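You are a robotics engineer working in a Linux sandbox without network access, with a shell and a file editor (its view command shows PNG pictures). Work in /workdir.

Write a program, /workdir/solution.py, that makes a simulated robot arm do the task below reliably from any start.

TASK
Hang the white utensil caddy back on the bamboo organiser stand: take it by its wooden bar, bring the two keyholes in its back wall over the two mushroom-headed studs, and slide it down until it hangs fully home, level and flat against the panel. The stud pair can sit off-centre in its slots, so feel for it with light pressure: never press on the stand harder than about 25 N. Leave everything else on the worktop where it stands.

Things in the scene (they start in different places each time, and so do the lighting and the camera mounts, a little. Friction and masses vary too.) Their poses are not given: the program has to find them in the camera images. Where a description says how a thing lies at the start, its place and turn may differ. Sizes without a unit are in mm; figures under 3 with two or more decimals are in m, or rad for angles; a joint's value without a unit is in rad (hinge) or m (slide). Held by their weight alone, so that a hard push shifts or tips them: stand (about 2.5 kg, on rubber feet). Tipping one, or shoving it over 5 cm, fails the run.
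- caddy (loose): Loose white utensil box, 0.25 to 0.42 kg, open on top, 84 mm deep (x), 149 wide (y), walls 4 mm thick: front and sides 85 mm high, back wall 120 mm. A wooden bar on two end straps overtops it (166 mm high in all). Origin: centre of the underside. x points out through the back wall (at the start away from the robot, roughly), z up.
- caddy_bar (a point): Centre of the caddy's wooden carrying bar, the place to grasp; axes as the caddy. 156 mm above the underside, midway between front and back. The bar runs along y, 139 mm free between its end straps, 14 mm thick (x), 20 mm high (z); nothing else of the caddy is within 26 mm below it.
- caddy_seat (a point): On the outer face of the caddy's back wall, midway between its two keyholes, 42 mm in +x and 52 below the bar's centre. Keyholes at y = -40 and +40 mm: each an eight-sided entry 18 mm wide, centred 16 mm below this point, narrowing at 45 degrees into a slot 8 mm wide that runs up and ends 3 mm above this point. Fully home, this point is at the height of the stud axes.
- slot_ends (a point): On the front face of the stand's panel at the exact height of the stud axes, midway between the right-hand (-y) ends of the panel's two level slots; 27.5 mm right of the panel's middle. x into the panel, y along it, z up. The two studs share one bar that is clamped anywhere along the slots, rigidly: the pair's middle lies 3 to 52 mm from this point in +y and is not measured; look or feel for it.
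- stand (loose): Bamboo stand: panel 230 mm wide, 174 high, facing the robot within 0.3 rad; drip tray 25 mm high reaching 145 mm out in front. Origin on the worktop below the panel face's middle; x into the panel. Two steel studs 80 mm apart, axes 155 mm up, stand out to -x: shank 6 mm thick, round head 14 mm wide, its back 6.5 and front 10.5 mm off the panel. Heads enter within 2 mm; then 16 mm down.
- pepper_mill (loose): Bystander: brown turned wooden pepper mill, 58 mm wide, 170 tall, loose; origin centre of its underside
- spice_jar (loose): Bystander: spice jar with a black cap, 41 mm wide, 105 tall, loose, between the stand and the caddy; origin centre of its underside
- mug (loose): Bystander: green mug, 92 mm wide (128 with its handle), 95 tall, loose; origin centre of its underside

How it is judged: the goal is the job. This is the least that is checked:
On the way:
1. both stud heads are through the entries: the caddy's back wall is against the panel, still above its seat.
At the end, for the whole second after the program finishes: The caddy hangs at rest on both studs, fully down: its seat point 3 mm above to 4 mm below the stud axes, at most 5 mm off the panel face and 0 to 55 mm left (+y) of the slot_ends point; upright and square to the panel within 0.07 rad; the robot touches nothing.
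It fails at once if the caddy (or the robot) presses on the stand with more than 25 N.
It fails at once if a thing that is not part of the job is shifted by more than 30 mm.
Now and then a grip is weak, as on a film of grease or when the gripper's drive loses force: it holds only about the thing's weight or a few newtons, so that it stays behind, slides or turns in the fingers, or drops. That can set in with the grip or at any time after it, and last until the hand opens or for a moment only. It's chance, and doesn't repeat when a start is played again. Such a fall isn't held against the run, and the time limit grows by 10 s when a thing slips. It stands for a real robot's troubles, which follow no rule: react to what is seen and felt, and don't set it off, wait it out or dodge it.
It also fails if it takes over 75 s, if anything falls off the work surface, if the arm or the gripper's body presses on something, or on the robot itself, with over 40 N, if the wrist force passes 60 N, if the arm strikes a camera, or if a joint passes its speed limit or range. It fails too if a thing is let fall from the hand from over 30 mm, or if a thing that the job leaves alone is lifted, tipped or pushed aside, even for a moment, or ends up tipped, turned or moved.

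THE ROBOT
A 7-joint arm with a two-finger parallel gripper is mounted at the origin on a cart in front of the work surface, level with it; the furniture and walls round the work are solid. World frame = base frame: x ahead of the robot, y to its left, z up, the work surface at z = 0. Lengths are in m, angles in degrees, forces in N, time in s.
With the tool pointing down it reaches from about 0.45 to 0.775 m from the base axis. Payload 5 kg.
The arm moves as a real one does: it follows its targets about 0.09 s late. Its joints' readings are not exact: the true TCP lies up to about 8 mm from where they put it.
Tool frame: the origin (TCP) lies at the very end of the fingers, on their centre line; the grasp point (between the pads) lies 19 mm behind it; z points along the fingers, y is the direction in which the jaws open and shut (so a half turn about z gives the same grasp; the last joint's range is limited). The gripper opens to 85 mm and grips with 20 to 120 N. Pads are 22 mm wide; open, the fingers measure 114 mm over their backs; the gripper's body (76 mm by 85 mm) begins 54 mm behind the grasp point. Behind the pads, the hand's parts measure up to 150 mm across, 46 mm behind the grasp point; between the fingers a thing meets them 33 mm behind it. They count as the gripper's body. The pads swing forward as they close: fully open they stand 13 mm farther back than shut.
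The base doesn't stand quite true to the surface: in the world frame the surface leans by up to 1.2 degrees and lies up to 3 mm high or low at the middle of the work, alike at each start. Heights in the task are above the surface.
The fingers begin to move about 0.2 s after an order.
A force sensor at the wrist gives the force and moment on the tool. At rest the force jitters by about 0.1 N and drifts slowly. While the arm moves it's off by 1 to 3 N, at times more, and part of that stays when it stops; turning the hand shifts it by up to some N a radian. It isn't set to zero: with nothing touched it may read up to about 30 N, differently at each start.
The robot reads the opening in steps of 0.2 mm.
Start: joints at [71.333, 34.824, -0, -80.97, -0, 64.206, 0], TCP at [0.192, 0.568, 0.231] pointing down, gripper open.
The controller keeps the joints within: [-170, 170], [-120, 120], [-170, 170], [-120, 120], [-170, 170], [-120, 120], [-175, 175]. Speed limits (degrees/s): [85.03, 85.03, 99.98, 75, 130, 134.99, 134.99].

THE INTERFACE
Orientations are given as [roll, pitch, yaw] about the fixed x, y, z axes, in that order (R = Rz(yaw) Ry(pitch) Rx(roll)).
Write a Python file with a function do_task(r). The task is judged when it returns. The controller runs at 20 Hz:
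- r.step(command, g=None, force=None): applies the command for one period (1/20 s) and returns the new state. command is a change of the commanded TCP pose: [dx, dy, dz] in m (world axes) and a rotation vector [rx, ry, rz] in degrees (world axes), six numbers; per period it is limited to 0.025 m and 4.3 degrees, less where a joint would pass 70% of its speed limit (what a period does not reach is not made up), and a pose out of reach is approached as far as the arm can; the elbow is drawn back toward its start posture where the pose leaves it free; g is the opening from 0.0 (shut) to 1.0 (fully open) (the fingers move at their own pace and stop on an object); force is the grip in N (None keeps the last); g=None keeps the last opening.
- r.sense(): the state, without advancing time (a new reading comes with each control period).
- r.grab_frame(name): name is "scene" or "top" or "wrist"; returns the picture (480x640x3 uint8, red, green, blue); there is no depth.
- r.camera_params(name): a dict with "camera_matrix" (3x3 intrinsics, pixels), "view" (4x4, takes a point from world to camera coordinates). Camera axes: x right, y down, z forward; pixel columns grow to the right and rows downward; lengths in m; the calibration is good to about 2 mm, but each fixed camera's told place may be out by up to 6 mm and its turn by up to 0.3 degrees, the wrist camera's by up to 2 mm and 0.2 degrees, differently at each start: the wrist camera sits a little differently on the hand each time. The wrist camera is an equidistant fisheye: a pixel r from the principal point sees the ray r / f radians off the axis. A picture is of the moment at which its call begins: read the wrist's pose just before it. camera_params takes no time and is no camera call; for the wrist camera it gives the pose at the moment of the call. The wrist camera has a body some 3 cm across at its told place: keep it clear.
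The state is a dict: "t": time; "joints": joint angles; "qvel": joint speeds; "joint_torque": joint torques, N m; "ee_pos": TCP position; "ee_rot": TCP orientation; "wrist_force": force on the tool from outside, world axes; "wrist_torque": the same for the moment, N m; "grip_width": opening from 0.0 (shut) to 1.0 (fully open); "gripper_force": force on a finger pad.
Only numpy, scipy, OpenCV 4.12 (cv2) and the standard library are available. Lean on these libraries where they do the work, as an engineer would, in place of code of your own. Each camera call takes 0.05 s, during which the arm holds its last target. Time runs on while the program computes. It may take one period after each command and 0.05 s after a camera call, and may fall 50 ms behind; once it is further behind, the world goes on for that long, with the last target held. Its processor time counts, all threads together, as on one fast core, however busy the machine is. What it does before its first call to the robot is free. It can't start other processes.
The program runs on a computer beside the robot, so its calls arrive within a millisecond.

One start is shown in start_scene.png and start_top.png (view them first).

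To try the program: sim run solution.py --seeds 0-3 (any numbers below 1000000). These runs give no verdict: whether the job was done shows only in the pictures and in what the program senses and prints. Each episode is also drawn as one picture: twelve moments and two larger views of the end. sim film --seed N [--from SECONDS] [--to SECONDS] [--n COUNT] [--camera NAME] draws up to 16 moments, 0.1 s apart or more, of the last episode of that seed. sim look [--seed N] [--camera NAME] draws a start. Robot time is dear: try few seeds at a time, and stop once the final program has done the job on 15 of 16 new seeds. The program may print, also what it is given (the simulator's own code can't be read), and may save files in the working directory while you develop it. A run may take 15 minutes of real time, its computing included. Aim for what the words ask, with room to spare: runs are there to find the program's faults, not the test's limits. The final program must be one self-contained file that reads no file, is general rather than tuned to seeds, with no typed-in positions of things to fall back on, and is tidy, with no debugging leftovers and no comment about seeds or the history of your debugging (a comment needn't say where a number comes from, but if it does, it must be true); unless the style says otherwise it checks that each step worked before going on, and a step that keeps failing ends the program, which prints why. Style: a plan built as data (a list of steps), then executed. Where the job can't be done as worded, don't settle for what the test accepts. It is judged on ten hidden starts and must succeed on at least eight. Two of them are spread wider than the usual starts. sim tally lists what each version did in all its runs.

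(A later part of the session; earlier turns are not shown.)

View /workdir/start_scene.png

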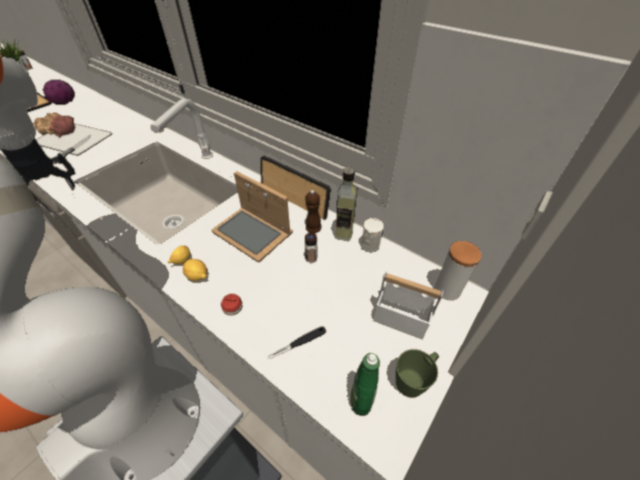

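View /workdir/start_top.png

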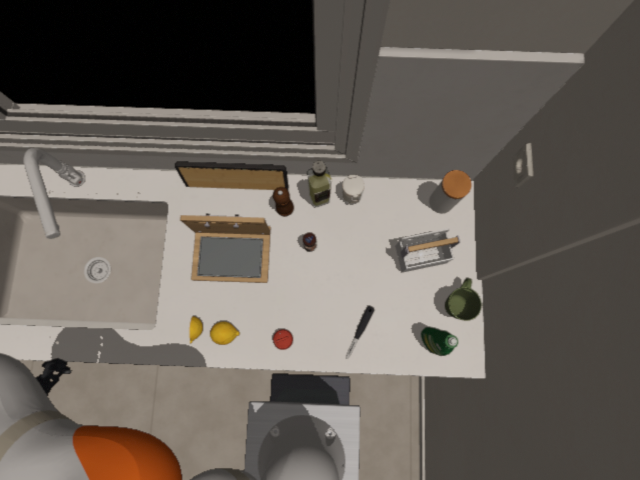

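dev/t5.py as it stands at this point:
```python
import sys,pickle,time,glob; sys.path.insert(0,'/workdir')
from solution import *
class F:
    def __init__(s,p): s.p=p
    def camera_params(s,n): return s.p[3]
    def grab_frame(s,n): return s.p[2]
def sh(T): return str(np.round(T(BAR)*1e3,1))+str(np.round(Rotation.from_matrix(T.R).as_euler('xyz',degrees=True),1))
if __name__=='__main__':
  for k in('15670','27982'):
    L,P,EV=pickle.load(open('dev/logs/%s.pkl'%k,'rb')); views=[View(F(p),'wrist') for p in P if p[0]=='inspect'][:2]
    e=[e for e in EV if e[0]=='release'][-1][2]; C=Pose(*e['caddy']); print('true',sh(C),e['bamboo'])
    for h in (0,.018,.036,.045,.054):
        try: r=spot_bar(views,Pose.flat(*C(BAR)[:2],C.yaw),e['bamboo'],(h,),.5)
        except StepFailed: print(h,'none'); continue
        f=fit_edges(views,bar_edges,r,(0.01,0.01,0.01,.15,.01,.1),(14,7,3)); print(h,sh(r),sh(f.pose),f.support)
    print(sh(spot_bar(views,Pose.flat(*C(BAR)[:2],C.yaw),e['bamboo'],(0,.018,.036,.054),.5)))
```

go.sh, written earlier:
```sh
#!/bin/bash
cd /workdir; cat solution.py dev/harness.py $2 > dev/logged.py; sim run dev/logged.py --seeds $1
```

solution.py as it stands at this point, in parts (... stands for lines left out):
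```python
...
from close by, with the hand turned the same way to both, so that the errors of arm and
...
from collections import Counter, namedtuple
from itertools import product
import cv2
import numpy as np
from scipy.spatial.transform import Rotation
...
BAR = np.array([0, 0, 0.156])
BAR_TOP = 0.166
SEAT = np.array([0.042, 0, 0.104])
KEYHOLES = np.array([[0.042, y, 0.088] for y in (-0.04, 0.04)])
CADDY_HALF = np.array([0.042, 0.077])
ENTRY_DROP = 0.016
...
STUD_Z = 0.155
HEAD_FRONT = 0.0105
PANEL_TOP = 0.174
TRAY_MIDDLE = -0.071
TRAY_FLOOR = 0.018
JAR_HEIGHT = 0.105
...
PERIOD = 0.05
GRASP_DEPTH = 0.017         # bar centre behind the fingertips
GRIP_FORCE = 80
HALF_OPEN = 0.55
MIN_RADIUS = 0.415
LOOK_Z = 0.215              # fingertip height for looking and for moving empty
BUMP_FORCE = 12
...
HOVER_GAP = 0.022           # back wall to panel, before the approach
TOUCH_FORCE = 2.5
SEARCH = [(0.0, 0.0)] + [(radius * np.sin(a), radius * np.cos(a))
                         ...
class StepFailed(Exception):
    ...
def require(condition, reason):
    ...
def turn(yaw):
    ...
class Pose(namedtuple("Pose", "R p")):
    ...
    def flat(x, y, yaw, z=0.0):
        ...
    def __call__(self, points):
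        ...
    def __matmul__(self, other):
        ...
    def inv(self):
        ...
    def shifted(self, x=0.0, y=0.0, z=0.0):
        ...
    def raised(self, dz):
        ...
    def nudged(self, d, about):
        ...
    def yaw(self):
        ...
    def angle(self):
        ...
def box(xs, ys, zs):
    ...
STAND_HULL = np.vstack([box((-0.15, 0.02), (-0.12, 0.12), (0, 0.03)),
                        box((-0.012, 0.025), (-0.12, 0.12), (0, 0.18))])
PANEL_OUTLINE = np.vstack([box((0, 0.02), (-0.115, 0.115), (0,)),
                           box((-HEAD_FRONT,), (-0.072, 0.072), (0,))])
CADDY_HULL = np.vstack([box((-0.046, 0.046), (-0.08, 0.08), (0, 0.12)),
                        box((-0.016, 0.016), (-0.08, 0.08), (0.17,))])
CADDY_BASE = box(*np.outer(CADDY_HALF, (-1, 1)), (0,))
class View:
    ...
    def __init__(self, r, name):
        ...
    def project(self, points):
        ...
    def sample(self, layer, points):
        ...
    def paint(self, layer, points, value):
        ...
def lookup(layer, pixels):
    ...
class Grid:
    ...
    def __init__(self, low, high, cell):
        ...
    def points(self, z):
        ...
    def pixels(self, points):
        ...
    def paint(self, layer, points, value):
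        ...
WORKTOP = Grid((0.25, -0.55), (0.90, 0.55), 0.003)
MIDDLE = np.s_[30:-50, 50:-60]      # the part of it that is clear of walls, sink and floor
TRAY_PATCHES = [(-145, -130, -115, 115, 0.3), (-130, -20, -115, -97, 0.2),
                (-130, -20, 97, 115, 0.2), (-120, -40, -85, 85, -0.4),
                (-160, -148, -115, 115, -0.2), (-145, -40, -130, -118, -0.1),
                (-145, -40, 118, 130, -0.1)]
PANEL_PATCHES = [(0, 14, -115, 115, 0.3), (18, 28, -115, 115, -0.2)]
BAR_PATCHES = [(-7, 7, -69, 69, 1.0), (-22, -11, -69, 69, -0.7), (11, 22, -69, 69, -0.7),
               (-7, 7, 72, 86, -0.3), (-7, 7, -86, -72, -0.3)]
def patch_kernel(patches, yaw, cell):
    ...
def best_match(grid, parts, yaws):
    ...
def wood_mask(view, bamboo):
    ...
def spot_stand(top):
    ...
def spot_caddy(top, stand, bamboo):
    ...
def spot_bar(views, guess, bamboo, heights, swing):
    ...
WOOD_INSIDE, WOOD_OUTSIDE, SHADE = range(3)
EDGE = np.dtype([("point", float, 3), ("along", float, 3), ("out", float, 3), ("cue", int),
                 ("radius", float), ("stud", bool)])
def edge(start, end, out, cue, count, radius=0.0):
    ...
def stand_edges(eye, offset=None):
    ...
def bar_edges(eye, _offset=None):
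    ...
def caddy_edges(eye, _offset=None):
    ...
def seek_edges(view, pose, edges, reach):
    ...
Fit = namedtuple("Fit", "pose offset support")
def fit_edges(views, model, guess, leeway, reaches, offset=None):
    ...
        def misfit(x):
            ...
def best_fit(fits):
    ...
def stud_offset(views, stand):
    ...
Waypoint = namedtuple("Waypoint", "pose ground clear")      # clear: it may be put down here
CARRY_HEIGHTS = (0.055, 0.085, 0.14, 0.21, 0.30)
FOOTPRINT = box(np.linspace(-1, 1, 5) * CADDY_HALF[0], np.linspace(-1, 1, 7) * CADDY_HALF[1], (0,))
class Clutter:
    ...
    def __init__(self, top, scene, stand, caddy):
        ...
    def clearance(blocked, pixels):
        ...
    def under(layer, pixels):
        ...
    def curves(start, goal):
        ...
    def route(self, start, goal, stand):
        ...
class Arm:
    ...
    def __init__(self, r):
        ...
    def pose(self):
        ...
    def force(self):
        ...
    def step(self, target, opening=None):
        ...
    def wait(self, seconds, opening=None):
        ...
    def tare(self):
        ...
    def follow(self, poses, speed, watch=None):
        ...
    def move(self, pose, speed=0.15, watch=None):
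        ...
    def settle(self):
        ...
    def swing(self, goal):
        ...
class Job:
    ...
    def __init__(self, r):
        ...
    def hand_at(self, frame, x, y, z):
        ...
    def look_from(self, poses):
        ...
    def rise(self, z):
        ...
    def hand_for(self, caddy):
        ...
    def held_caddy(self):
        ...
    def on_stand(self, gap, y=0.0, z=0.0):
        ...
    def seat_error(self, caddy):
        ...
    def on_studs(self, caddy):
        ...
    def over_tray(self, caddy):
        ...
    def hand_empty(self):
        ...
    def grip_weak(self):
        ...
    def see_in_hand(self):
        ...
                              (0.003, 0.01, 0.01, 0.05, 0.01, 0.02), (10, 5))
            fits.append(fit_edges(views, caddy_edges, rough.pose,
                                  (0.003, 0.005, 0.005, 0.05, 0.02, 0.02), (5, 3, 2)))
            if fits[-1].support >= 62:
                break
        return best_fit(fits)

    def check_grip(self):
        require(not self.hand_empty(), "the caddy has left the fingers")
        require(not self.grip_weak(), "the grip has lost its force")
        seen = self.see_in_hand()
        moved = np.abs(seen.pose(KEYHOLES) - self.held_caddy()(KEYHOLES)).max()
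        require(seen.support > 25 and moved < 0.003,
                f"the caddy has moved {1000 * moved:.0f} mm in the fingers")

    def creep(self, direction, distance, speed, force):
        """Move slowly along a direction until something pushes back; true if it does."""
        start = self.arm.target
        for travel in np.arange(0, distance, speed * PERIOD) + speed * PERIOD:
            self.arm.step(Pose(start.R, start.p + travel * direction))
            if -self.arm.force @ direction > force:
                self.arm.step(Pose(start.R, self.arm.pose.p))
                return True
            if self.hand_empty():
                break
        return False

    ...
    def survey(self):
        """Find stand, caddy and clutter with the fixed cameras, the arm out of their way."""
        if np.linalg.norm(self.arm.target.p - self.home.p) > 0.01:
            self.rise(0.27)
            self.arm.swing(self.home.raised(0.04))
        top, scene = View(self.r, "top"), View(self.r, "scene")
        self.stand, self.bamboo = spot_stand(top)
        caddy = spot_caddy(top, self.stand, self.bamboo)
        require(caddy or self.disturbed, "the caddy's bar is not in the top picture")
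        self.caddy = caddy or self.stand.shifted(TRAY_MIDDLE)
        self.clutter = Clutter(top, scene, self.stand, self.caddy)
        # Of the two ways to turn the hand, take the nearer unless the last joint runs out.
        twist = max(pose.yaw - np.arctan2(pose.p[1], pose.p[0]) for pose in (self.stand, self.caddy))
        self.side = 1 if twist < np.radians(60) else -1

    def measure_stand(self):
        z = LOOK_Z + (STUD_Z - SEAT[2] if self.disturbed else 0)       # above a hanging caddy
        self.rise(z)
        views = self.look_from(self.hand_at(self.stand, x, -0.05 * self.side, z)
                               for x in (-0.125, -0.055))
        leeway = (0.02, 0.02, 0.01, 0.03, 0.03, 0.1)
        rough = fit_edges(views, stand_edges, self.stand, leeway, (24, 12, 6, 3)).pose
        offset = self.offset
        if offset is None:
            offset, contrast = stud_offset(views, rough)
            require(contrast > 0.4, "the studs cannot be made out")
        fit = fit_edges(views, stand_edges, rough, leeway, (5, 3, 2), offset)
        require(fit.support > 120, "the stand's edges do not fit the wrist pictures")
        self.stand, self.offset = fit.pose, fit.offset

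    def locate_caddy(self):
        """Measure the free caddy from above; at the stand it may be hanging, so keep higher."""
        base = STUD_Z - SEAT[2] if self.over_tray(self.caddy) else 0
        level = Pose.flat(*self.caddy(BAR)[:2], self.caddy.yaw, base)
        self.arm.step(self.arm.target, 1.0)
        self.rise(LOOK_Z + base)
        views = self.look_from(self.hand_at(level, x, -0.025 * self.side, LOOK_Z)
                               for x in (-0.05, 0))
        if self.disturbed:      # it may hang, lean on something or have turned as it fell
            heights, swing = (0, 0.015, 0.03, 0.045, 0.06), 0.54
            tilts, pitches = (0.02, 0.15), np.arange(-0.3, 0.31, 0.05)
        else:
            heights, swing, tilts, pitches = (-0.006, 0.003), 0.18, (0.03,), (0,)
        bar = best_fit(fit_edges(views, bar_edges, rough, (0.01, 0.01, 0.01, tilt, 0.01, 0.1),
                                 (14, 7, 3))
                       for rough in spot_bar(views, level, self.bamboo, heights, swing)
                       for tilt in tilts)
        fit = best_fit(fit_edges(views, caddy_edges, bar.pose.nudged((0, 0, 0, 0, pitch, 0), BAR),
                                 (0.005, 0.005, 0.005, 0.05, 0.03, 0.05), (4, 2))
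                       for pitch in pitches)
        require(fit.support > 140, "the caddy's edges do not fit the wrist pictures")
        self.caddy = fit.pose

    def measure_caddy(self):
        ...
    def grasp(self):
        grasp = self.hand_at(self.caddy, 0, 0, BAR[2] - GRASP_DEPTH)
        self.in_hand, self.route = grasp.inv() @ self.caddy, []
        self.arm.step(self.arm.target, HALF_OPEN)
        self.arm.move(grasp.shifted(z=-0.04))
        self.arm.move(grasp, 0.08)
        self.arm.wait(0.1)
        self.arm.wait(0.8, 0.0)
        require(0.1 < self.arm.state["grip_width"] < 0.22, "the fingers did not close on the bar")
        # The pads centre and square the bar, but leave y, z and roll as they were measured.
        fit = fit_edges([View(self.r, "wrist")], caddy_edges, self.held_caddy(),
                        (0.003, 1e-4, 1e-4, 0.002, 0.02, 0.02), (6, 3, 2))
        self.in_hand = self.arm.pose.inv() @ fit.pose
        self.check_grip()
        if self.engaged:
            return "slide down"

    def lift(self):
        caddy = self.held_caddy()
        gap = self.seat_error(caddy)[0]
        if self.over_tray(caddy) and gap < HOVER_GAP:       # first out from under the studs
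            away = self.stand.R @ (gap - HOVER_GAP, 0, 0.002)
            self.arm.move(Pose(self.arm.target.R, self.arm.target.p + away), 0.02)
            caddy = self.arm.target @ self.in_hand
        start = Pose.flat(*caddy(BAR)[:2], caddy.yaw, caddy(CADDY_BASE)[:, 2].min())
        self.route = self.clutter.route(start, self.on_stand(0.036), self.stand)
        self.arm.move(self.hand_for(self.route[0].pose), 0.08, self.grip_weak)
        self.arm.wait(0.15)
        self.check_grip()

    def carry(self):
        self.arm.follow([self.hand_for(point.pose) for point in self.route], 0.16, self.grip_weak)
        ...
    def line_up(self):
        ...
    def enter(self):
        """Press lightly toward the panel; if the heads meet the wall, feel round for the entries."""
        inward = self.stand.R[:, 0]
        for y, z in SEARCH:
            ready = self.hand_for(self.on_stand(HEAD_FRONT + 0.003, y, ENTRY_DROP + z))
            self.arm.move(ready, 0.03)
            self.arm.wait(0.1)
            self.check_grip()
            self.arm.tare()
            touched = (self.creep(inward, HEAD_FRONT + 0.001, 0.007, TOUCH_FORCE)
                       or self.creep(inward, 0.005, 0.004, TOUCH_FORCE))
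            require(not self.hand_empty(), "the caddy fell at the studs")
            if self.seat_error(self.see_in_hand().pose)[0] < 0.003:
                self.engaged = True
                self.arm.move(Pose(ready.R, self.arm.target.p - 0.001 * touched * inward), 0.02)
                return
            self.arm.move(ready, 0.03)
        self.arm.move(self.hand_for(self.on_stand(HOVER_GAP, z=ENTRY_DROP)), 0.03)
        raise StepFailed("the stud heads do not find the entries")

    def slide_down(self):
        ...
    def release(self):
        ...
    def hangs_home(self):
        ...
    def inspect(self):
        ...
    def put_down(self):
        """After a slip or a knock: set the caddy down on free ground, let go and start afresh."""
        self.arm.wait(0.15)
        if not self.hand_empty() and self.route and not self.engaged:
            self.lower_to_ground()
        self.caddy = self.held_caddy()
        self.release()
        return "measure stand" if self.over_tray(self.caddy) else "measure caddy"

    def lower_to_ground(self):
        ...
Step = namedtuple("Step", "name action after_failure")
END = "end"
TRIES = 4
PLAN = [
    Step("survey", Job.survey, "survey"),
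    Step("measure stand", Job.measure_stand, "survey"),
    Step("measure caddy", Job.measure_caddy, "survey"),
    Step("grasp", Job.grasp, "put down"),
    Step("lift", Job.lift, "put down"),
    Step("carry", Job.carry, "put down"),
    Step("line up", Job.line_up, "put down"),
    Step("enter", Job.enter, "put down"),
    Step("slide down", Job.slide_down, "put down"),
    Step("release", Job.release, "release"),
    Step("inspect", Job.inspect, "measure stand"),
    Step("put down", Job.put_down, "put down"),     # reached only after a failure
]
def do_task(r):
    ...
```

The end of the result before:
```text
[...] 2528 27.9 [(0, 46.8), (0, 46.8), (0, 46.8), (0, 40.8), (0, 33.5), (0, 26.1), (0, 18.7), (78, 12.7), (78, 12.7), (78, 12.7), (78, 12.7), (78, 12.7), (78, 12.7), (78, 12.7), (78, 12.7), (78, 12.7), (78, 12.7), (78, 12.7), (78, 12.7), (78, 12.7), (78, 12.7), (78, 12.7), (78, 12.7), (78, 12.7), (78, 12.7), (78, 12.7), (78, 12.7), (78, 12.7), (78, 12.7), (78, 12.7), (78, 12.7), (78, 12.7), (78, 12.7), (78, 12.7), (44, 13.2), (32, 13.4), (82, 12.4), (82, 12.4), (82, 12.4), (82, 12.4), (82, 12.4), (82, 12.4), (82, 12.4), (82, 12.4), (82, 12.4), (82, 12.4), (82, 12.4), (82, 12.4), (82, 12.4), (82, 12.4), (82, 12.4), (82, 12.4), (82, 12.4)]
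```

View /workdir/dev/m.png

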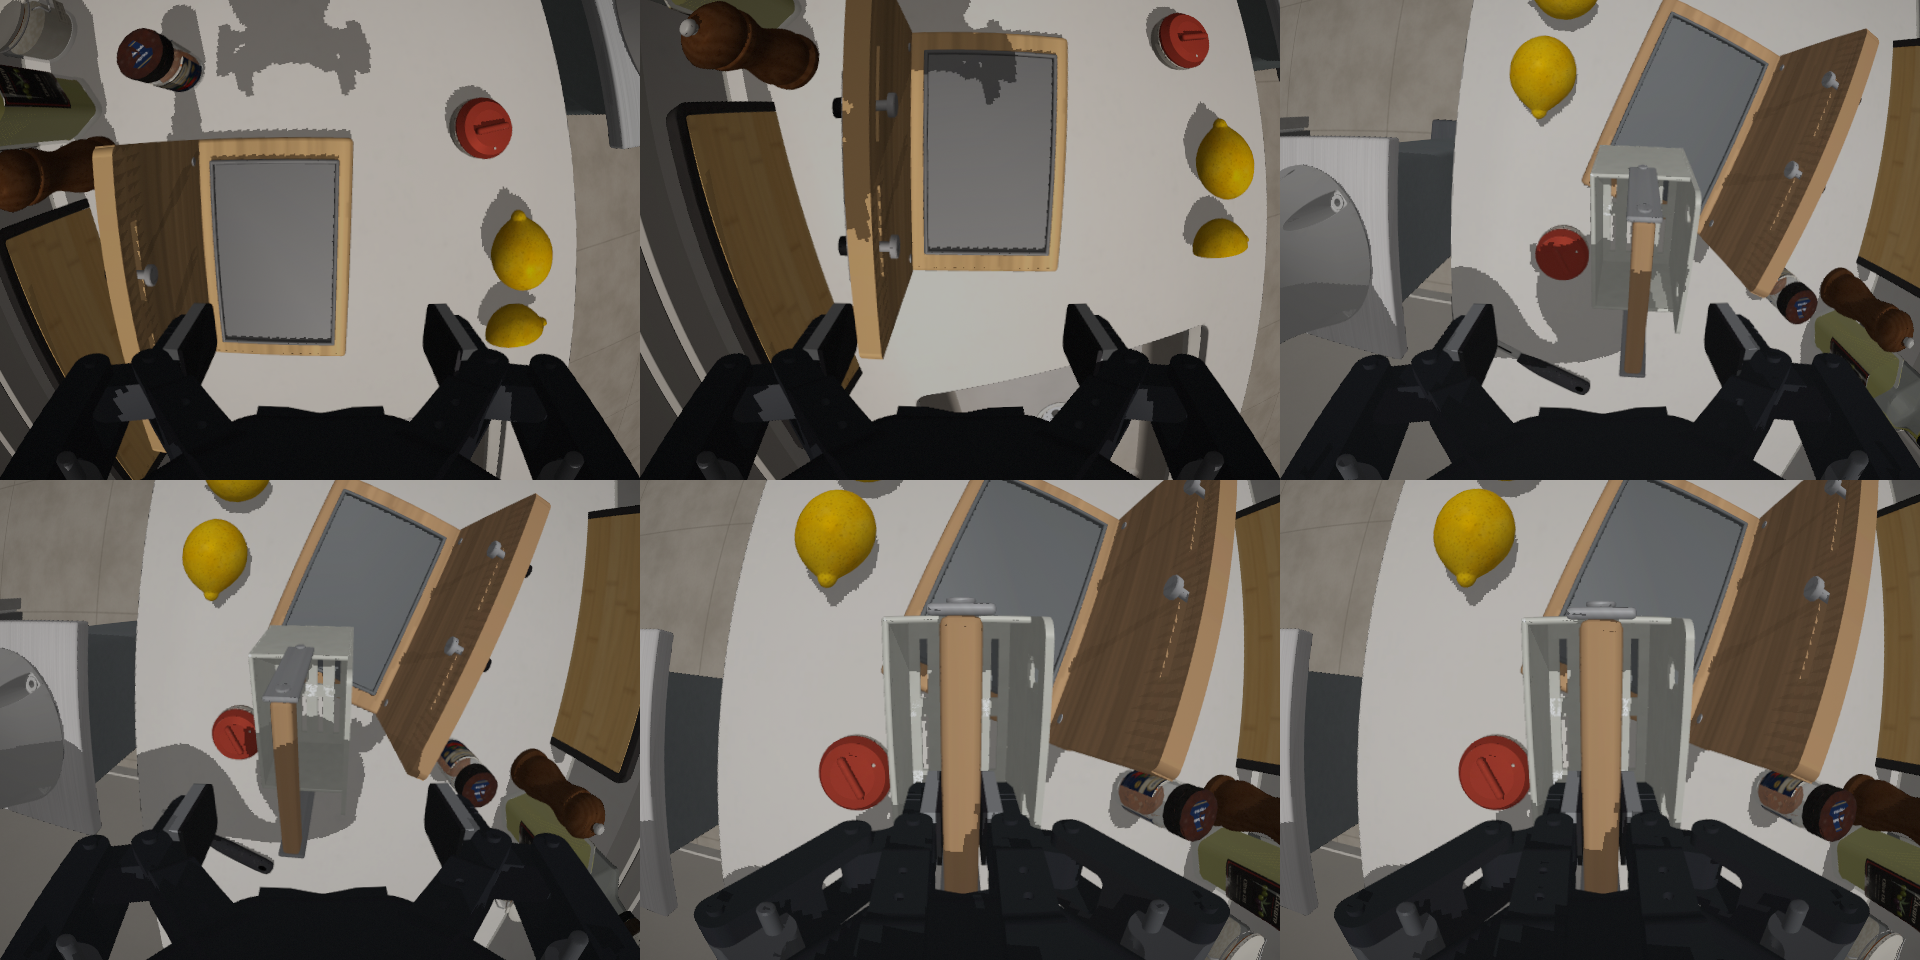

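```bash
cd /workdir; python3 - <<'E'
s=open('/workdir/solution.py').read()
def rep(a,b):
    global s
    assert s.count(a)==1,a
    s=s.replace(a,b)
rep('''    def check_grip(self):
''','''    def check_grip(self):
        """The grip must be firm. A small shift in the fingers is allowed for, a large one is not."""
''')
rep('''        require(seen.support > 25 and moved < 0.003,
                f"the caddy has moved {1000 * moved:.0f} mm in the fingers")
''','''        require(seen.support > 25, "the caddy cannot be made out in the hand")
        require(moved < 0.004, f"the caddy has moved {1000 * moved:.0f} mm in the fingers")
        if moved > 0.0015:
            self.in_hand = self.arm.pose.inv() @ seen.pose
''')
rep('''            ready = self.hand_for(self.on_stand(HEAD_FRONT + 0.003, y, ENTRY_DROP + z))
            self.arm.move(ready, 0.03)
            self.arm.wait(0.1)
            self.check_grip()
''','''            self.check_grip()
            ready = self.hand_for(self.on_stand(HEAD_FRONT + 0.003, y, ENTRY_DROP + z))
            self.arm.move(ready, 0.03)
            self.arm.wait(0.1)
''')
rep("            self.arm.move(ready, 0.03)\n        self.arm.move(self.hand_for(self.on_stand(HOVER_GAP, z=ENTRY_DROP)), 0.03)\n","            self.arm.move(ready, 0.03)\n            self.arm.wait(0.1)\n")
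rep('''        gap = self.seat_error(caddy)[0]
        if self.over_tray''','''        gap = -(self.stand.inv() @ caddy)(CADDY_HULL)[:, 0].max()
        if self.over_tray''')
rep('''        return "measure stand" if self.over_tray(self.caddy) else "measure caddy"''',
'''        stand_may_have_moved = self.over_tray(self.caddy) and (self.route or self.engaged)
        return "measure stand" if stand_may_have_moved else "measure caddy"''')
rep("np.radians(60)","np.radians(68)")
rep("self.route[0].pose), 0.08","self.route[0].pose), 0.1")
rep("TRIES = 4","TRIES = 5")
open('/workdir/solution.py','w').write(s)
E
cat dev/inj.py > dev/i1.py; cat >> dev/i1.py <<'E'
CASES={27982:('drop','carry',50),15670:('side','',0),26308:('drop','enter',28),57210:('drop','carry',48),49816:('drop','line up',20)}
_ms=Job.rise
def _h(j,*a):
    if _case()[0]=='side': j.side=-1
    return _ms(j,*a)
Job.rise=_h
E
dev/go.sh 1-3 dev/i1.py | cut -c1-220; dev/go.sh 6-7 dev/i1.py| cut -c1-220
```

```text
seed 1: ran (36.6 s, 1.5 s of it while the program computed)
  peaks (forces smoothed over 0.04 s; joint_speed as a share of its limit): {'wrist_N': 3.53, 'joint_speed': 0.48}
  printed:
      0.0 survey stand [ 0.62  0.27 -0.28] caddy [ 0.58 -0.18 -0.15] side 1 
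      CASE ('drop', 'carry', 50)
      0.8 measure stand off 9.2 rpy [  0.49   0.26 -15.26] n270
      4.3 measure caddy z -4.3 rpy [ 1.    0.37 -8.9 ] n240
      7.7 grasp  n80 n79 dk(-0.0 -0.1 0.2 0.0)
      10.2 lift h=0.049 n80 dk(0.0 -0.1 0.3 0.1)
      inject at 13.7917
    14.0 s, carry: the grip gave way while carrying
      16.1 measure caddy z -1.2 rpy [  0.46   0.58 -23.38] n100 n71 n85 n98 n124 n212
      18.2 grasp  n61 n77 dk(-0.0 0.7 0.3 0.2)
      20.5 lift h=0.053 n78 dk(-0.0 0.6 0.3 0.2)
      24.1 line up  n75 dk(0.0 0.8 0.5 0.5) n116 ds[-0.   0.4  0.1]
      25.0 enter seat [ 0.8 -0.1 15.7] F [ 0.1 -0.2 -0. ] n76 dk(0.0 0.8 0.5 0.5) n77 dk(-0.2 0.8 0.1 0.2)
      28.4 slide down seat [ 1.1 -0.1  0.1] F [-0.8 -0.3  4.2] n79 dk(0.1 1.2 0.1 0.5)
      33.4 inspect seat [2.8 0.2 0.4] ang 0.021 n87 n116 n105 n90 n147 n255
    The caddy hangs: its seat is 2.8 mm off the panel, +0.4 mm from the stud axes.
      key 27982
seed 2: ran (54.83 s, 3.32 s of it while the program computed)
  peaks (forces smoothed over 0.04 s; joint_speed as a share of its limit): {'wrist_N': 2.52, 'joint_speed': 0.48}
  printed:
      0.0 survey stand [ 0.66  0.17 -0.24] caddy [ 0.57 -0.18 -0.35] side 1 
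      CASE ('side', '', 0)
    6.4 s, measure stand: the studs cannot be made out
      6.4 survey stand [ 0.66  0.17 -0.24] caddy [ 0.57 -0.18 -0.35] side 1 
    18.2 s, measure stand: the studs cannot be made out
      18.2 survey stand [ 0.66  0.17 -0.24] caddy [ 0.57 -0.18 -0.35] side 1 
    30.0 s, measure stand: the studs cannot be made out
      30.0 survey stand [ 0.66  0.17 -0.24] caddy [ 0.57 -0.18 -0.35] side 1 
    41.8 s, measure stand: the studs cannot be made out
      41.8 survey stand [ 0.66  0.17 -0.24] caddy [ 0.57 -0.18 -0.35] side 1 
    53.5 s, measure stand: the studs cannot be made out
    Giving up: the step 'measure stand' has failed 5 times.
      key 15670
seed 3: ran (46.47 s, 1.32 s of it while the program computed)
  peaks (forces smoothed over 0.04 s; joint_speed as a share of its limit): {'wrist_N': 34.88, 'joint_speed': 0.51}
  printed:
      0.0 survey stand [0.58 0.31 0.2 ] caddy [ 0.57 -0.31 -0.4 ] side 1 
      CASE ('drop', 'enter', 28)
      0.8 measure stand off -3.0 rpy [ 0.48  0.14 10.77] n284
      4.2 measure caddy z -6.1 rpy [  0.69   0.6  -24.03] n216
      8.4 grasp  n69 n67 dk(0.1 0.2 0.8 1.0)
      10.9 lift h=0.048 n78 dk(-0.1 0.0 0.6 0.6)
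      17.6 line up  n79 dk(-0.1 0.3 0.5 0.8) n117 ds[-0.1  0.1  0.1]
      inject at 19.85
      18.4 enter seat [ 7.  -0.  16.2] F [-4.8 -0.4 13. ] n78 dk(-0.0 0.3 0.5 0.8) n66 dk(-1.2 0.3 0.7 0.4)
    21.6 s, enter: the hand bumped into something
    22.0 s, put down: the hand bumped into something
      22.0 put down  n62 dk(-0.6 0.3 1.2 0.8)
      25.5 measure stand off -2.9 rpy [ 0.48  0.1  10.77] n285
      27.5 measure caddy z 22.3 rpy [ 0.16  0.08 10.7 ] n81 n125 n121 n160 n177 n176
      29.4 grasp  n72 n79 dk(-0.0 0.3 0.2 0.4)
      32.1 lift h=0.079 n81 dk(-0.1 0.2 0.1 0.4)
      34.2 line up  n81 dk(-0.1 0.3 0.1 0.3) n116 ds[ 0.2 -0.   0.3]
      35.1 enter seat [ 0.7 -0.1 15.7] F [-0.1 -0.1 -0. ] n80 dk(-0.1 0.3 0.1 0.3) n78 dk(-0.2 0.3 -0.2 0.1)
      38.6 slide down seat [ 1.  -0.   1.1] F [-0.6  0.3  3.9] n75 dk(0.0 0.2 0.1 0.3)
      43.2 inspect seat [ 2.6 -0.2  0.8] ang 0.024 n84 n118 n115 n102 n158 n241
    The caddy hangs: its seat is 2.6 mm off the panel, +0.8 mm from the stud axes.
      key 26308
seed 1 drawn, picture: /workdir/pics/film_27_1.png
seed 2 drawn, picture: /workdir/pics/film_27_2.png
seed 3 drawn, picture: /workdir/pics/film_27_3.png
3 run
seed 6: ran (35.7 s, 1.4 s of it while the program computed)
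  peaks (forces smoothed over 0.04 s; joint_speed as a share of its limit): {'wrist_N': 5.43, 'joint_speed': 0.51}
  printed:
      0.0 survey stand [ 0.65  0.17 -0.08] caddy [ 0.59 -0.24  0.05] side 1 
      CASE ('drop', 'carry', 48)
      0.7 measure stand off -18.1 rpy [ 0.65  0.3  -4.54] n269
      4.8 measure caddy z -3.6 rpy [0.8  0.23 3.58] n233
      8.1 grasp  n71 n69 dk(-0.0 0.2 -0.6 -0.3)
      10.6 lift h=0.050 n71 dk(-0.1 0.1 -0.7 -0.5)
      inject at 14.1583
    14.4 s, carry: the grip gave way while carrying
      16.5 measure caddy z 15.6 rpy [14.04  0.09  0.59] n86 n78 n96 n126 n117 n125
      18.5 grasp  n53 n75 dk(0.0 1.2 -0.0 -0.3)
      20.8 lift h=0.052 n72 dk(0.0 1.3 -0.1 -0.4)
      23.5 line up  n80 dk(0.0 1.4 0.0 0.0) n119 ds[-0.2  0.   0.3]
      24.4 enter seat [ 1.2 -0.1 15.6] F [-0.1 -0.2 -0.1] n80 dk(0.1 1.4 0.0 -0.0) n76 dk(-0.2 1.3 -0.4 -0.4)
      27.8 slide down seat [ 1.4 -0.   0.9] F [-0.7 -0.2  4.9] n78 dk(0.2 1.4 -0.1 -0.1)
      32.4 inspect seat [3.1 0.9 1. ] ang 0.022 n95 n103 n110 n120 n157 n247
    The caddy hangs: its seat is 3.1 mm off the panel, +1.0 mm from the stud axes.
      key 57210
seed 7: ran (30.87 s, 0.97 s of it while the program computed)
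  peaks (forces smoothed over 0.04 s; joint_speed as a share of its limit): {'wrist_N': 5.74, 'joint_speed': 0.55}
  printed:
      0.0 survey stand [ 0.65 -0.26 -0.16] caddy [ 0.52  0.19 -0.1 ] side 1 
      CASE ('drop', 'line up', 20)
      0.7 measure stand off -1.6 rpy [ 1.02  0.15 -9.63] n288
      7.0 measure caddy z 0.5 rpy [ 0.26  0.32 -6.8 ] n236
      10.7 grasp  n73 n74 dk(0.0 0.2 0.4 0.4)
      13.1 lift h=0.055 n77 dk(-0.0 0.2 0.2 0.2)
      18.5 line up  n82 dk(0.0 0.3 0.4 0.5) n116 ds[-0.3 -0.3  0.2]
      19.4 enter seat [ 1.   0.1 15.6] F [ 0.   0.2 -0. ] n82 dk(0.0 0.3 0.4 0.6) n81 dk(-0.4 0.4 -0.1 0.0)
      22.9 slide down seat [1.2 0.  0.6] F [-0.5  0.1  4.1] n83 dk(0.0 0.3 0.2 0.2)
      27.6 inspect seat [2.9 0.  0.7] ang 0.022 n88 n110 n91 n92 n152 n249
    The caddy hangs: its seat is 2.9 mm off the panel, +0.7 mm from the stud axes.
      key 49816
seed 6 drawn, picture: /workdir/pics/film_29_6.png
seed 7 drawn, picture: /workdir/pics/film_29_7.png
2 run
```

```bash
cd /workdir; cat > dev/t6.py <<'E'
from t5 import *
L,P,EV=pickle.load(open('/workdir/dev/logs/15670.pkl','rb')); Q=[p for p in P if p[0]=='measure stand'][:2]; views=[View(F(p),'wrist') for p in Q]
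S=Pose(*EV[0][2]['stand']); print(sh(S),[v.eye for v in views])
lee=(0.02, 0.02, 0.01, 0.03, 0.03, 0.1)
for re in((24,),(24,12),(24,12,6,3),(32,24,16,12,6,3)):
    f=fit_edges(views,stand_edges,S,lee,re); print(sh(f.pose),f.support,stud_offset(views,f.pose))
o=[]
for v,q in zip(views,Q):
    im=q[2][...,::-1].copy()
    for T,c in((S,(0,0,255)),(fit_edges(views,stand_edges,S,lee,(24,12,6,3)).pose,(255,0,0))):
        for u in v.project(T(stand_edges(v.eye)['point'])): cv2.circle(im,tuple(u.round().astype(int)),1,c,-1)
    o.append(im)
cv2.imwrite('m.png',cv2.resize(np.hstack(o),None,fx=1.5,fy=1.5))
L,P,EV=pickle.load(open('/workdir/dev/logs/26308.pkl','rb'))
R,p=[e for e in EV if e[0]=='enter'][0][2]['stand']; f0=[s for n,s,c in L if s['t']>19.3][0]['wrist_force']
for n,s,c in L:
    if 19.7<s['t']<23: print(n,round(s['t'],2),np.round((s['ee_pos']-p)@R*1e3,2),np.round((s['wrist_force']-f0)@R,1),round(s['gripper_force']),round(s['grip_width']*85,1))
E
cd dev; python3 t6.py
```

View /workdir/dev/m.png

```text
[661. 173. 156.][  0.    0.  -13.8] [array([0.53411887, 0.1816328 , 0.35766179]), array([0.60211492, 0.16496725, 0.35762008])]
[662.6 173.  153.4][ -1.8   4.8 -14.3] 31 (np.float64(0.0020000000000000295), np.float32(0.14688897))
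[664.  175.3 153.1][ -2.7   5.1 -14.6] 34 (np.float64(-0.0009999999999999731), np.float32(0.11347437))
[665.  176.1 151.9][ -3.    5.5 -14.9] 46 (np.float64(-0.001999999999999974), np.float32(0.10584134))
[662.7 169.2 155.4][ -0.5   4.9 -15.3] 67 (np.float64(0.004000000000000031), np.float32(0.07085532))
enter 19.75 [-53.48  -3.   205.87] [0.5 0.  0.2] 78 12.6
enter 19.8 [-53.13  -3.   205.86] [ 0.7 -0.3  0.1] 78 12.6
enter 19.85 [-52.78  -3.   205.86] [ 0.6 -0.2 -0.1] 78 12.6
enter 19.9 [-52.43  -3.   205.87] [0.4 0.3 0.2] 78 12.6
enter 19.95 [-52.08  -3.   205.87] [0.2 0.2 0. ] 78 12.6
enter 20.0 [-51.73  -3.   205.86] [0.3 0.5 0.4] 78 12.6
enter 20.05 [-51.38  -3.   205.86] [0.4 0.3 0.1] 78 12.6
enter 20.1 [-51.    -2.99 205.91] [ 0.4  1.3 -0.2] 2 15.9
enter 20.15 [-50.68  -2.98 205.93] [-0.6 -0.1  2.3] 0 16.2
enter 20.2 [-50.33  -2.97 205.96] [-0.8 -0.1  3.6] 1 16.2
enter 20.25 [-50.    -2.98 205.98] [-1.6 -0.3  4.4] 1 16.2
enter 20.3 [-49.66  -2.97 206.01] [-2.   0.2  4.9] 1 16.2
enter 20.35 [-49.31  -2.97 206.02] [-2.   0.2  4.6] 1 16.2
enter 20.4 [-48.96  -2.96 206.01] [-1.9  0.   4.5] 1 16.2
enter 20.45 [-48.38  -2.93 206.12] [ 1.9 -0.3  8.1] 78 12.2
enter 20.5 [-48.02  -2.94 206.17] [-1.4  0.1  6.9] 78 12.2
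enter 20.55 [-47.78  -2.93 206.14] [1.4 0.6 2.1] 78 12.2
enter 20.6 [-47.31  -2.98 206.01] [ 2.6 -0.1  0.2] 78 12.2
enter 20.65 [-47.03  -3.   205.95] [1.1 0.  0. ] 78 12.2
enter 20.7 [-46.79  -3.   205.89] [-0.1 -0.1 -0.1] 78 12.2
enter 20.75 [-46.48  -3.   205.86] [ 0.1 -0.  -0. ] 78 12.2
enter 20.8 [-46.13  -3.   205.86] [ 0.2  0.  -0. ] 78 12.2
enter 20.85 [-45.83  -3.   205.85] [-0.4 -0.   0.2] 78 12.2
enter 20.9 [-45.53  -3.01 205.84] [-0.9  0.   0.3] 78 12.2
enter 20.95 [-45.24  -3.01 205.83] [-1.1  0.1  0.5] 78 12.2
enter 21.0 [-44.97  -3.01 205.8 ] [-1.8  0.3  0.6] 78 12.2
enter 21.05 [-44.75  -3.01 205.79] [-2.4  0.1  0.4] 78 12.2
enter 21.1 [-44.62  -3.01 205.76] [-2.2  0.2  0.8] 78 12.2
enter 21.2 [-45.01  -3.03 205.61] [-0.8  0.3 -0.1] 78 12.2
enter 21.25 [-45.26  -3.04 205.6 ] [-0.5  0.2 -0.3] 78 12.2
enter 21.3 [-45.7   -3.04 205.62] [ 0.2  0.  -0.1] 78 12.2
enter 21.35 [-46.32  -3.04 205.67] [ 0.6  0.3 -0.2] 78 12.2
enter 21.4 [-47.14  -3.03 205.7 ] [ 3.   0.2 -0.1] 78 12.2
enter 21.45 [-47.82  -3.01 205.79] [ 7.4  0.3 -1. ] 78 12.2
enter 21.5 [-48.61  -3.03 205.87] [11.1  0.3 -1.4] 79 12.2
enter 21.55 [-49.54  -3.   206.09] [-4.3 -0.3 12.9] 80 12.2
put down 21.6 [-49.4   -2.97 206.26] [-3.9 -0.3 14.3] 81 12.2
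put down 21.65 [-48.8   -2.95 206.25] [-2.5 -0.4 11.9] 80 12.2
put down 21.7 [-48.6   -2.95 206.2 ] [-2.2 -0.2 11.6] 80 12.2
put down 21.75 [-48.61  -2.94 206.19] [-0.  -0.  10.6] 80 12.2
put down 21.8 [-49.44  -2.93 206.14] [ 4.2 -1.   8.1] 80 12.2
put down 21.85 [-51.32  -2.82 206.24] [ 5.  -1.5 10.2] 80 12.2
put down 21.9 [-54.19  -2.69 206.31] [ 3.5 -1.6  7. ] 80 12.2
put down 21.95 [-57.95  -2.49 206.13] [-0.5  0.4 -0.3] 78 12.2
put down 22.0 [-61.1   -2.2  206.06] [-4.6  0.9 -0.7] 78 12.2
put down 22.05 [-60.13  -2.26 206.12] [ 1.4  0.4 -0.8] 78 12.2
put down 22.1 [-58.61  -2.45 206.1 ] [ 1.5 -0.  -0.2] 78 12.2
put down 22.15 [-58.15  -2.52 206.03] [ 0.7 -0.2 -0.3] 78 12.2
put down 22.2 [-58.15  -2.45 206.  ] [ 1.4  0.2 -0.3] 78 12.2
put down 22.25 [-59.1   -2.48 205.94] [ 1.   0.3 -0.1] 78 12.2
put down 22.3 [-60.9   -2.35 205.97] [0.6 0.3 0.2] 78 12.2
put down 22.35 [-63.36  -2.15 205.98] [0.2 1.2 0.3] 78 12.2
put down 22.4 [-66.05  -1.93 206.  ] [-0.2  0.6 -0.3] 78 12.2
put down 22.45 [-68.56  -1.73 206.02] [-0.4  0.   0.6] 78 12.2
put down 22.5 [-70.47  -1.58 206.04] [-0.8  0.1  0.3] 78 12.2
put down 22.55 [-71.28  -1.48 206.09] [ 0.3 -0.2  0.2] 78 12.2
put down 22.6 [-71.53  -1.49 206.07] [ 0.5 -0.   0.2] 78 12.2
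put down 22.7 [-71.57  -1.51 205.98] [0.5 0.1 0.8] 78 12.2
put down 22.75 [-71.54  -1.5  205.41] [1.2 0.2 0.8] 78 12.2
put down 22.8 [-71.52  -1.51 204.19] [ 0.5 -0.3  0.6] 78 12.2
put down 22.85 [-71.52  -1.53 202.4 ] [0.9 0.  0.5] 78 12.2
put down 22.9 [-71.52  -1.55 200.14] [0.3 0.5 0.5] 78 12.2
put down 22.95 [-71.52  -1.57 197.52] [ 0.5 -0.3  1.5] 78 12.2
```

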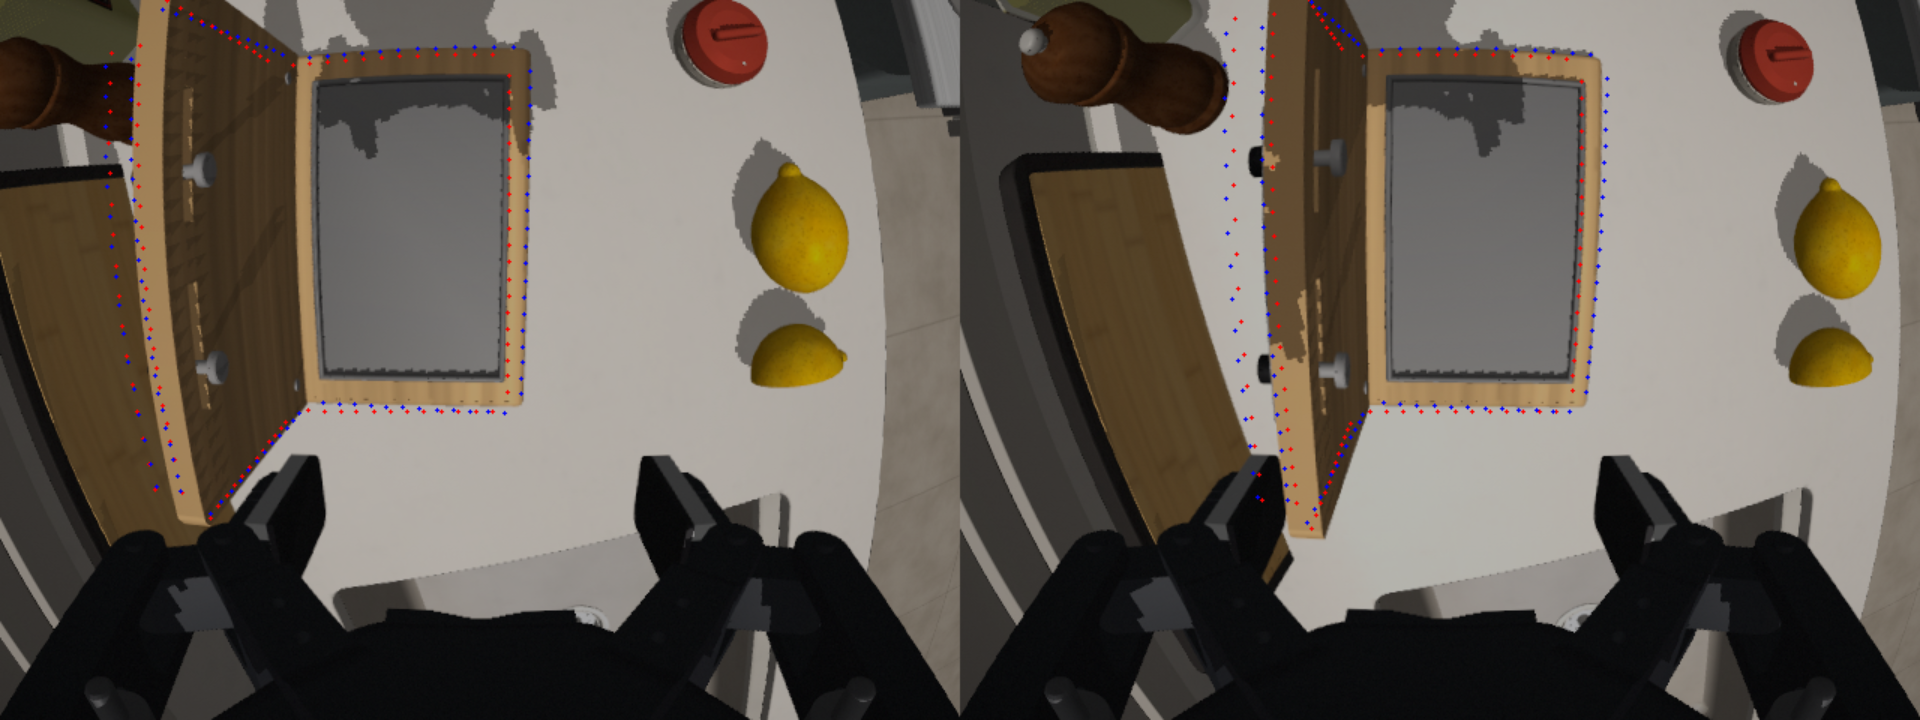

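```bash
cd /workdir; python3 - <<'E'
s=open('/workdir/solution.py').read()
def rep(a,b):
    global s
    assert s.count(a)==1,a
    s=s.replace(a,b)
rep('''        leeway = (0.02, 0.02, 0.01, 0.03, 0.03, 0.1)
        rough = fit_edges(views, stand_edges, self.stand, leeway, (24, 12, 6, 3)).pose
''','''        rough = best_fit(fit_edges(views, stand_edges, self.stand.shifted(x, y),
                                   (0.02, 0.02, 0.005, 0.005, 0.005, 0.1), (16, 10, 6, 3))
                         for x, y in product((0, -0.008, 0.008, -0.016, 0.016), (-0.006, 0.006))).pose
''')
rep("fit = fit_edges(views, stand_edges, rough, leeway, (5, 3, 2), offset)","fit = fit_edges(views, stand_edges, rough, (0.02, 0.02, 0.01, 0.03, 0.03, 0.1), (5, 3, 2),\n                        offset)")
rep("fit.support > 120","fit.support > 140")
a=s.index("            touched = (self.creep"); b=s.index('        raise StepFailed("the stud heads do not')
s=s[:a]+'''            if not self.creep(inward, HEAD_FRONT + 0.001, 0.007, TOUCH_FORCE):
                self.creep(inward, 0.005, 0.004, TOUCH_FORCE)
            gap = self.entry_gap()
            if 0.0015 < gap < 0.007:        # the heads are in the entries, but rubbing
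                self.creep(inward, gap, 0.003, 2 * TOUCH_FORCE)
                gap = self.entry_gap()
            if gap < 0.0025:
                ease = max(0.0002, 0.001 - gap)     # so that the wall runs free behind the heads
                self.arm.move(Pose(ready.R, self.arm.target.p - ease * inward), 0.02)
                self.engaged = True
            elif gap < 0.007:               # if it will not come away, it is behind the heads
                self.engaged = self.creep(-inward, 0.004, 0.004, 1.5 * TOUCH_FORCE)
            if self.engaged:
                return
            self.arm.move(ready, 0.015)
            self.arm.wait(0.1)
'''+s[b:]
rep('''    def creep(self''','''    def entry_gap(self):
        """How far off the panel the camera sees the held caddy's farther keyhole."""
        require(not self.hand_empty(), "the caddy fell at the studs")
        return -(self.stand.inv() @ self.see_in_hand().pose)(KEYHOLES)[:, 0].min()

    def creep(self''')
open('/workdir/solution.py','w').write(s)
E
cat > dev/t7.py <<'E'
from t5 import *
rng=np.random.default_rng(0)
for f in sorted(glob.glob('/workdir/dev/logs/*.pkl')):
    L,P,EV=pickle.load(open(f,'rb')); views=[View(F(p),'wrist') for p in P if p[0]=='measure stand'][:2]; S0=Pose(*EV[0][2]['stand']); out=[]
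    for k in range(7):
        S=S0 if k==0 else T.nudged(rng.uniform(-1,1,6)*[.018,.015,.007,0,0,.04],BAR); S=Pose.flat(*S.p[:2],S.yaw)
        t=time.process_time()
        rough = best_fit(fit_edges(views, stand_edges, S.shifted(x, y),(0.02, 0.02, 0.005, 0.005, 0.005, 0.1), (16, 10, 6, 3)) for x, y in product((0, -0.008, 0.008, -0.016, 0.016), (-0.006, 0.006))).pose
        o,c=stud_offset(views,rough); g=fit_edges(views, stand_edges, rough, (0.02, 0.02, 0.01, 0.03, 0.03, 0.1), (5, 3, 2),o)
        q=g.pose((0,g.offset,STUD_Z))
        if k==0: T=g.pose; q0=q; out.append('%s c%.2f n%d %.2fs'%(np.round(1e3*(T.p-S0.p)),c,g.support,time.process_time()-t))
        else: out.append('%.1f'%(1e3*np.linalg.norm(q-q0)))
    print(f[-9:],*out)
E
cd dev; OMP_NUM_THREADS=1 python3 t7.py; cd ..; sed -i "s/27982:('drop','carry',50)/27982:('slide','enter',28)/" dev/i1.py; dev/go.sh 1-3 dev/i1.py | cut -c1-220
```

```text
14437.pkl [ 0.  3. -6.] c0.86 n279 0.17s 0.0 0.0 0.0 0.0 0.0 0.0
15670.pkl [-12.  -3.  -0.] c0.99 n246 0.16s 0.0 0.0 0.0 0.0 0.0 0.0
23452.pkl [-10.  -6.   0.] c0.99 n269 0.17s 0.0 0.0 0.0 0.0 0.0 0.0
/2528.pkl [ 3.  0. -3.] c0.92 n261 0.15s 0.0 0.0 0.0 0.0 0.0 0.0
26308.pkl [-4.  2.  1.] c0.99 n283 0.16s 0.0 0.0 0.0 0.0 0.0 0.0
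27982.pkl [ -1. -11.   1.] c0.96 n269 0.17s 0.0 0.0 0.0 0.0 0.0 0.0
49816.pkl [-6.  1. -6.] c0.96 n288 0.15s 0.0 0.0 0.0 0.0 0.0 0.0
57210.pkl [-3. -1.  0.] c0.99 n269 0.17s 0.0 0.0 0.0 0.0 0.0 0.0
seed 1: ran (33.71 s, 1.41 s of it while the program computed)
  peaks (forces smoothed over 0.04 s; joint_speed as a share of its limit): {'wrist_N': 5.9, 'joint_speed': 0.48}
  printed:
      0.0 survey stand [ 0.62  0.27 -0.28] caddy [ 0.58 -0.18 -0.15] side 1 
      CASE ('slide', 'enter', 28)
      0.7 measure stand off 9.2 rpy [  0.49   0.26 -15.26] n272
      4.3 measure caddy z -4.3 rpy [ 1.    0.37 -8.9 ] n240
      7.8 grasp  n78
    10.2 s, grasp: the grip has lost its force
      11.9 measure caddy z -4.4 rpy [ 0.99  0.33 -8.97] n88 n109 n107 n83 n117 n245
      13.8 grasp  n81 n80 dk(-0.0 -0.1 0.3 0.2)
      16.3 lift h=0.049 n81 dk(0.0 -0.2 0.5 0.3)
      22.1 line up  n78 dk(0.1 0.3 0.4 0.7) n116 ds[0.  0.3 0.1]
      inject at 24.375
      23.0 enter seat [ 0.7 -0.1 15.7] F [-0.1  0.2 -0.2] n79 dk(0.1 0.3 0.4 0.7) n81 dk(-0.2 0.7 -3.5 -3.4)
      26.5 slide down seat [ 0.8 -0.   3.7] F [-1.7 -0.8  8.1] n80 dk(0.1 0.8 -3.7 -3.4)
      30.4 inspect seat [ 2.8 -0.1  0.4] ang 0.021 n81 n109 n108 n95 n143 n256
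    The caddy hangs: its seat is 2.8 mm off the panel, +0.4 mm from the stud axes.
      key 27982
seed 2: ran (30.31 s, 1.21 s of it while the program computed)
  peaks (forces smoothed over 0.04 s; joint_speed as a share of its limit): {'wrist_N': 4.49, 'joint_speed': 0.48}
  printed:
      0.0 survey stand [ 0.66  0.17 -0.24] caddy [ 0.57 -0.18 -0.35] side 1 
      CASE ('side', '', 0)
      0.8 measure stand off 7.8 rpy [  0.64   0.3  -14.45] n247
      6.6 measure caddy z -5.3 rpy [  1.2    0.69 -19.27] n219
      9.8 grasp  n62 n70 dk(0.0 0.0 0.5 0.2)
      12.3 lift h=0.048 n73 dk(0.0 0.1 0.4 0.2)
      17.3 line up  n81 dk(0.1 0.0 1.0 0.7) n121 ds[-0.   1.2 -0. ]
      18.2 enter seat [ 0.6 -0.1 15.7] F [ 0.1 -0.3 -0.1] n80 dk(0.1 0.0 1.0 0.7) n81 dk(-0.2 0.1 0.5 0.2)
      21.8 slide down seat [ 0.8  0.1 -0.7] F [-1.3 -0.4  5.3] n81 dk(0.2 0.1 0.8 0.6)
      27.0 inspect seat [ 2.9 -0.1 -0. ] ang 0.021 n82 n82 n98 n92 n142 n236
    The caddy hangs: its seat is 2.9 mm off the panel, -0.0 mm from the stud axes.
      key 15670
seed 3: ran (30.62 s, 1.38 s of it while the program computed)
  peaks (forces smoothed over 0.04 s; joint_speed as a share of its limit): {'wrist_N': 5.39, 'joint_speed': 0.54}
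  printed:
      0.0 survey stand [0.58 0.31 0.2 ] caddy [ 0.57 -0.31 -0.4 ] side 1 
      CASE ('drop', 'enter', 28)
      0.8 measure stand off -3.0 rpy [ 0.48  0.14 10.77] n284
      4.4 measure caddy z -6.1 rpy [  0.67   0.6  -24.03] n216
      8.6 grasp  n67 n68 dk(0.1 0.2 0.7 1.0)
      11.0 lift h=0.048 n80 dk(-0.1 0.0 0.6 0.6)
      17.7 line up  n80 dk(-0.0 0.4 0.5 0.8) n117 ds[-0.1  0.1  0.1]
      inject at 19.975
      18.6 enter seat [ 2.7 -0.1 15.6] F [-1.1 -0.1 -0.5] n80 dk(-0.0 0.4 0.4 0.8) n81 dk(0.8 0.4 -3.4 -3.7)
      21.5 slide down seat [ 2.7 -0.1  4.6] F [-1.8 -0.5  8.7] n67 dk(-1.0 0.3 1.2 0.7)
    23.7 s, slide down: the caddy sticks above its seat
      25.4 measure stand off -3.1 rpy [ 0.33  0.11 10.74] n202
      27.4 measure caddy z 52.1 rpy [ 0.33 -1.25 10.65] n87 n124 n111 n128 n158 n240
    The caddy hangs: its seat is 2.7 mm off the panel, +1.0 mm from the stud axes.
      key 26308
seed 1 drawn, picture: /workdir/pics/film_32_1.png
seed 2 drawn, picture: /workdir/pics/film_32_2.png
seed 3 drawn, picture: /workdir/pics/film_32_3.png
3 run
```

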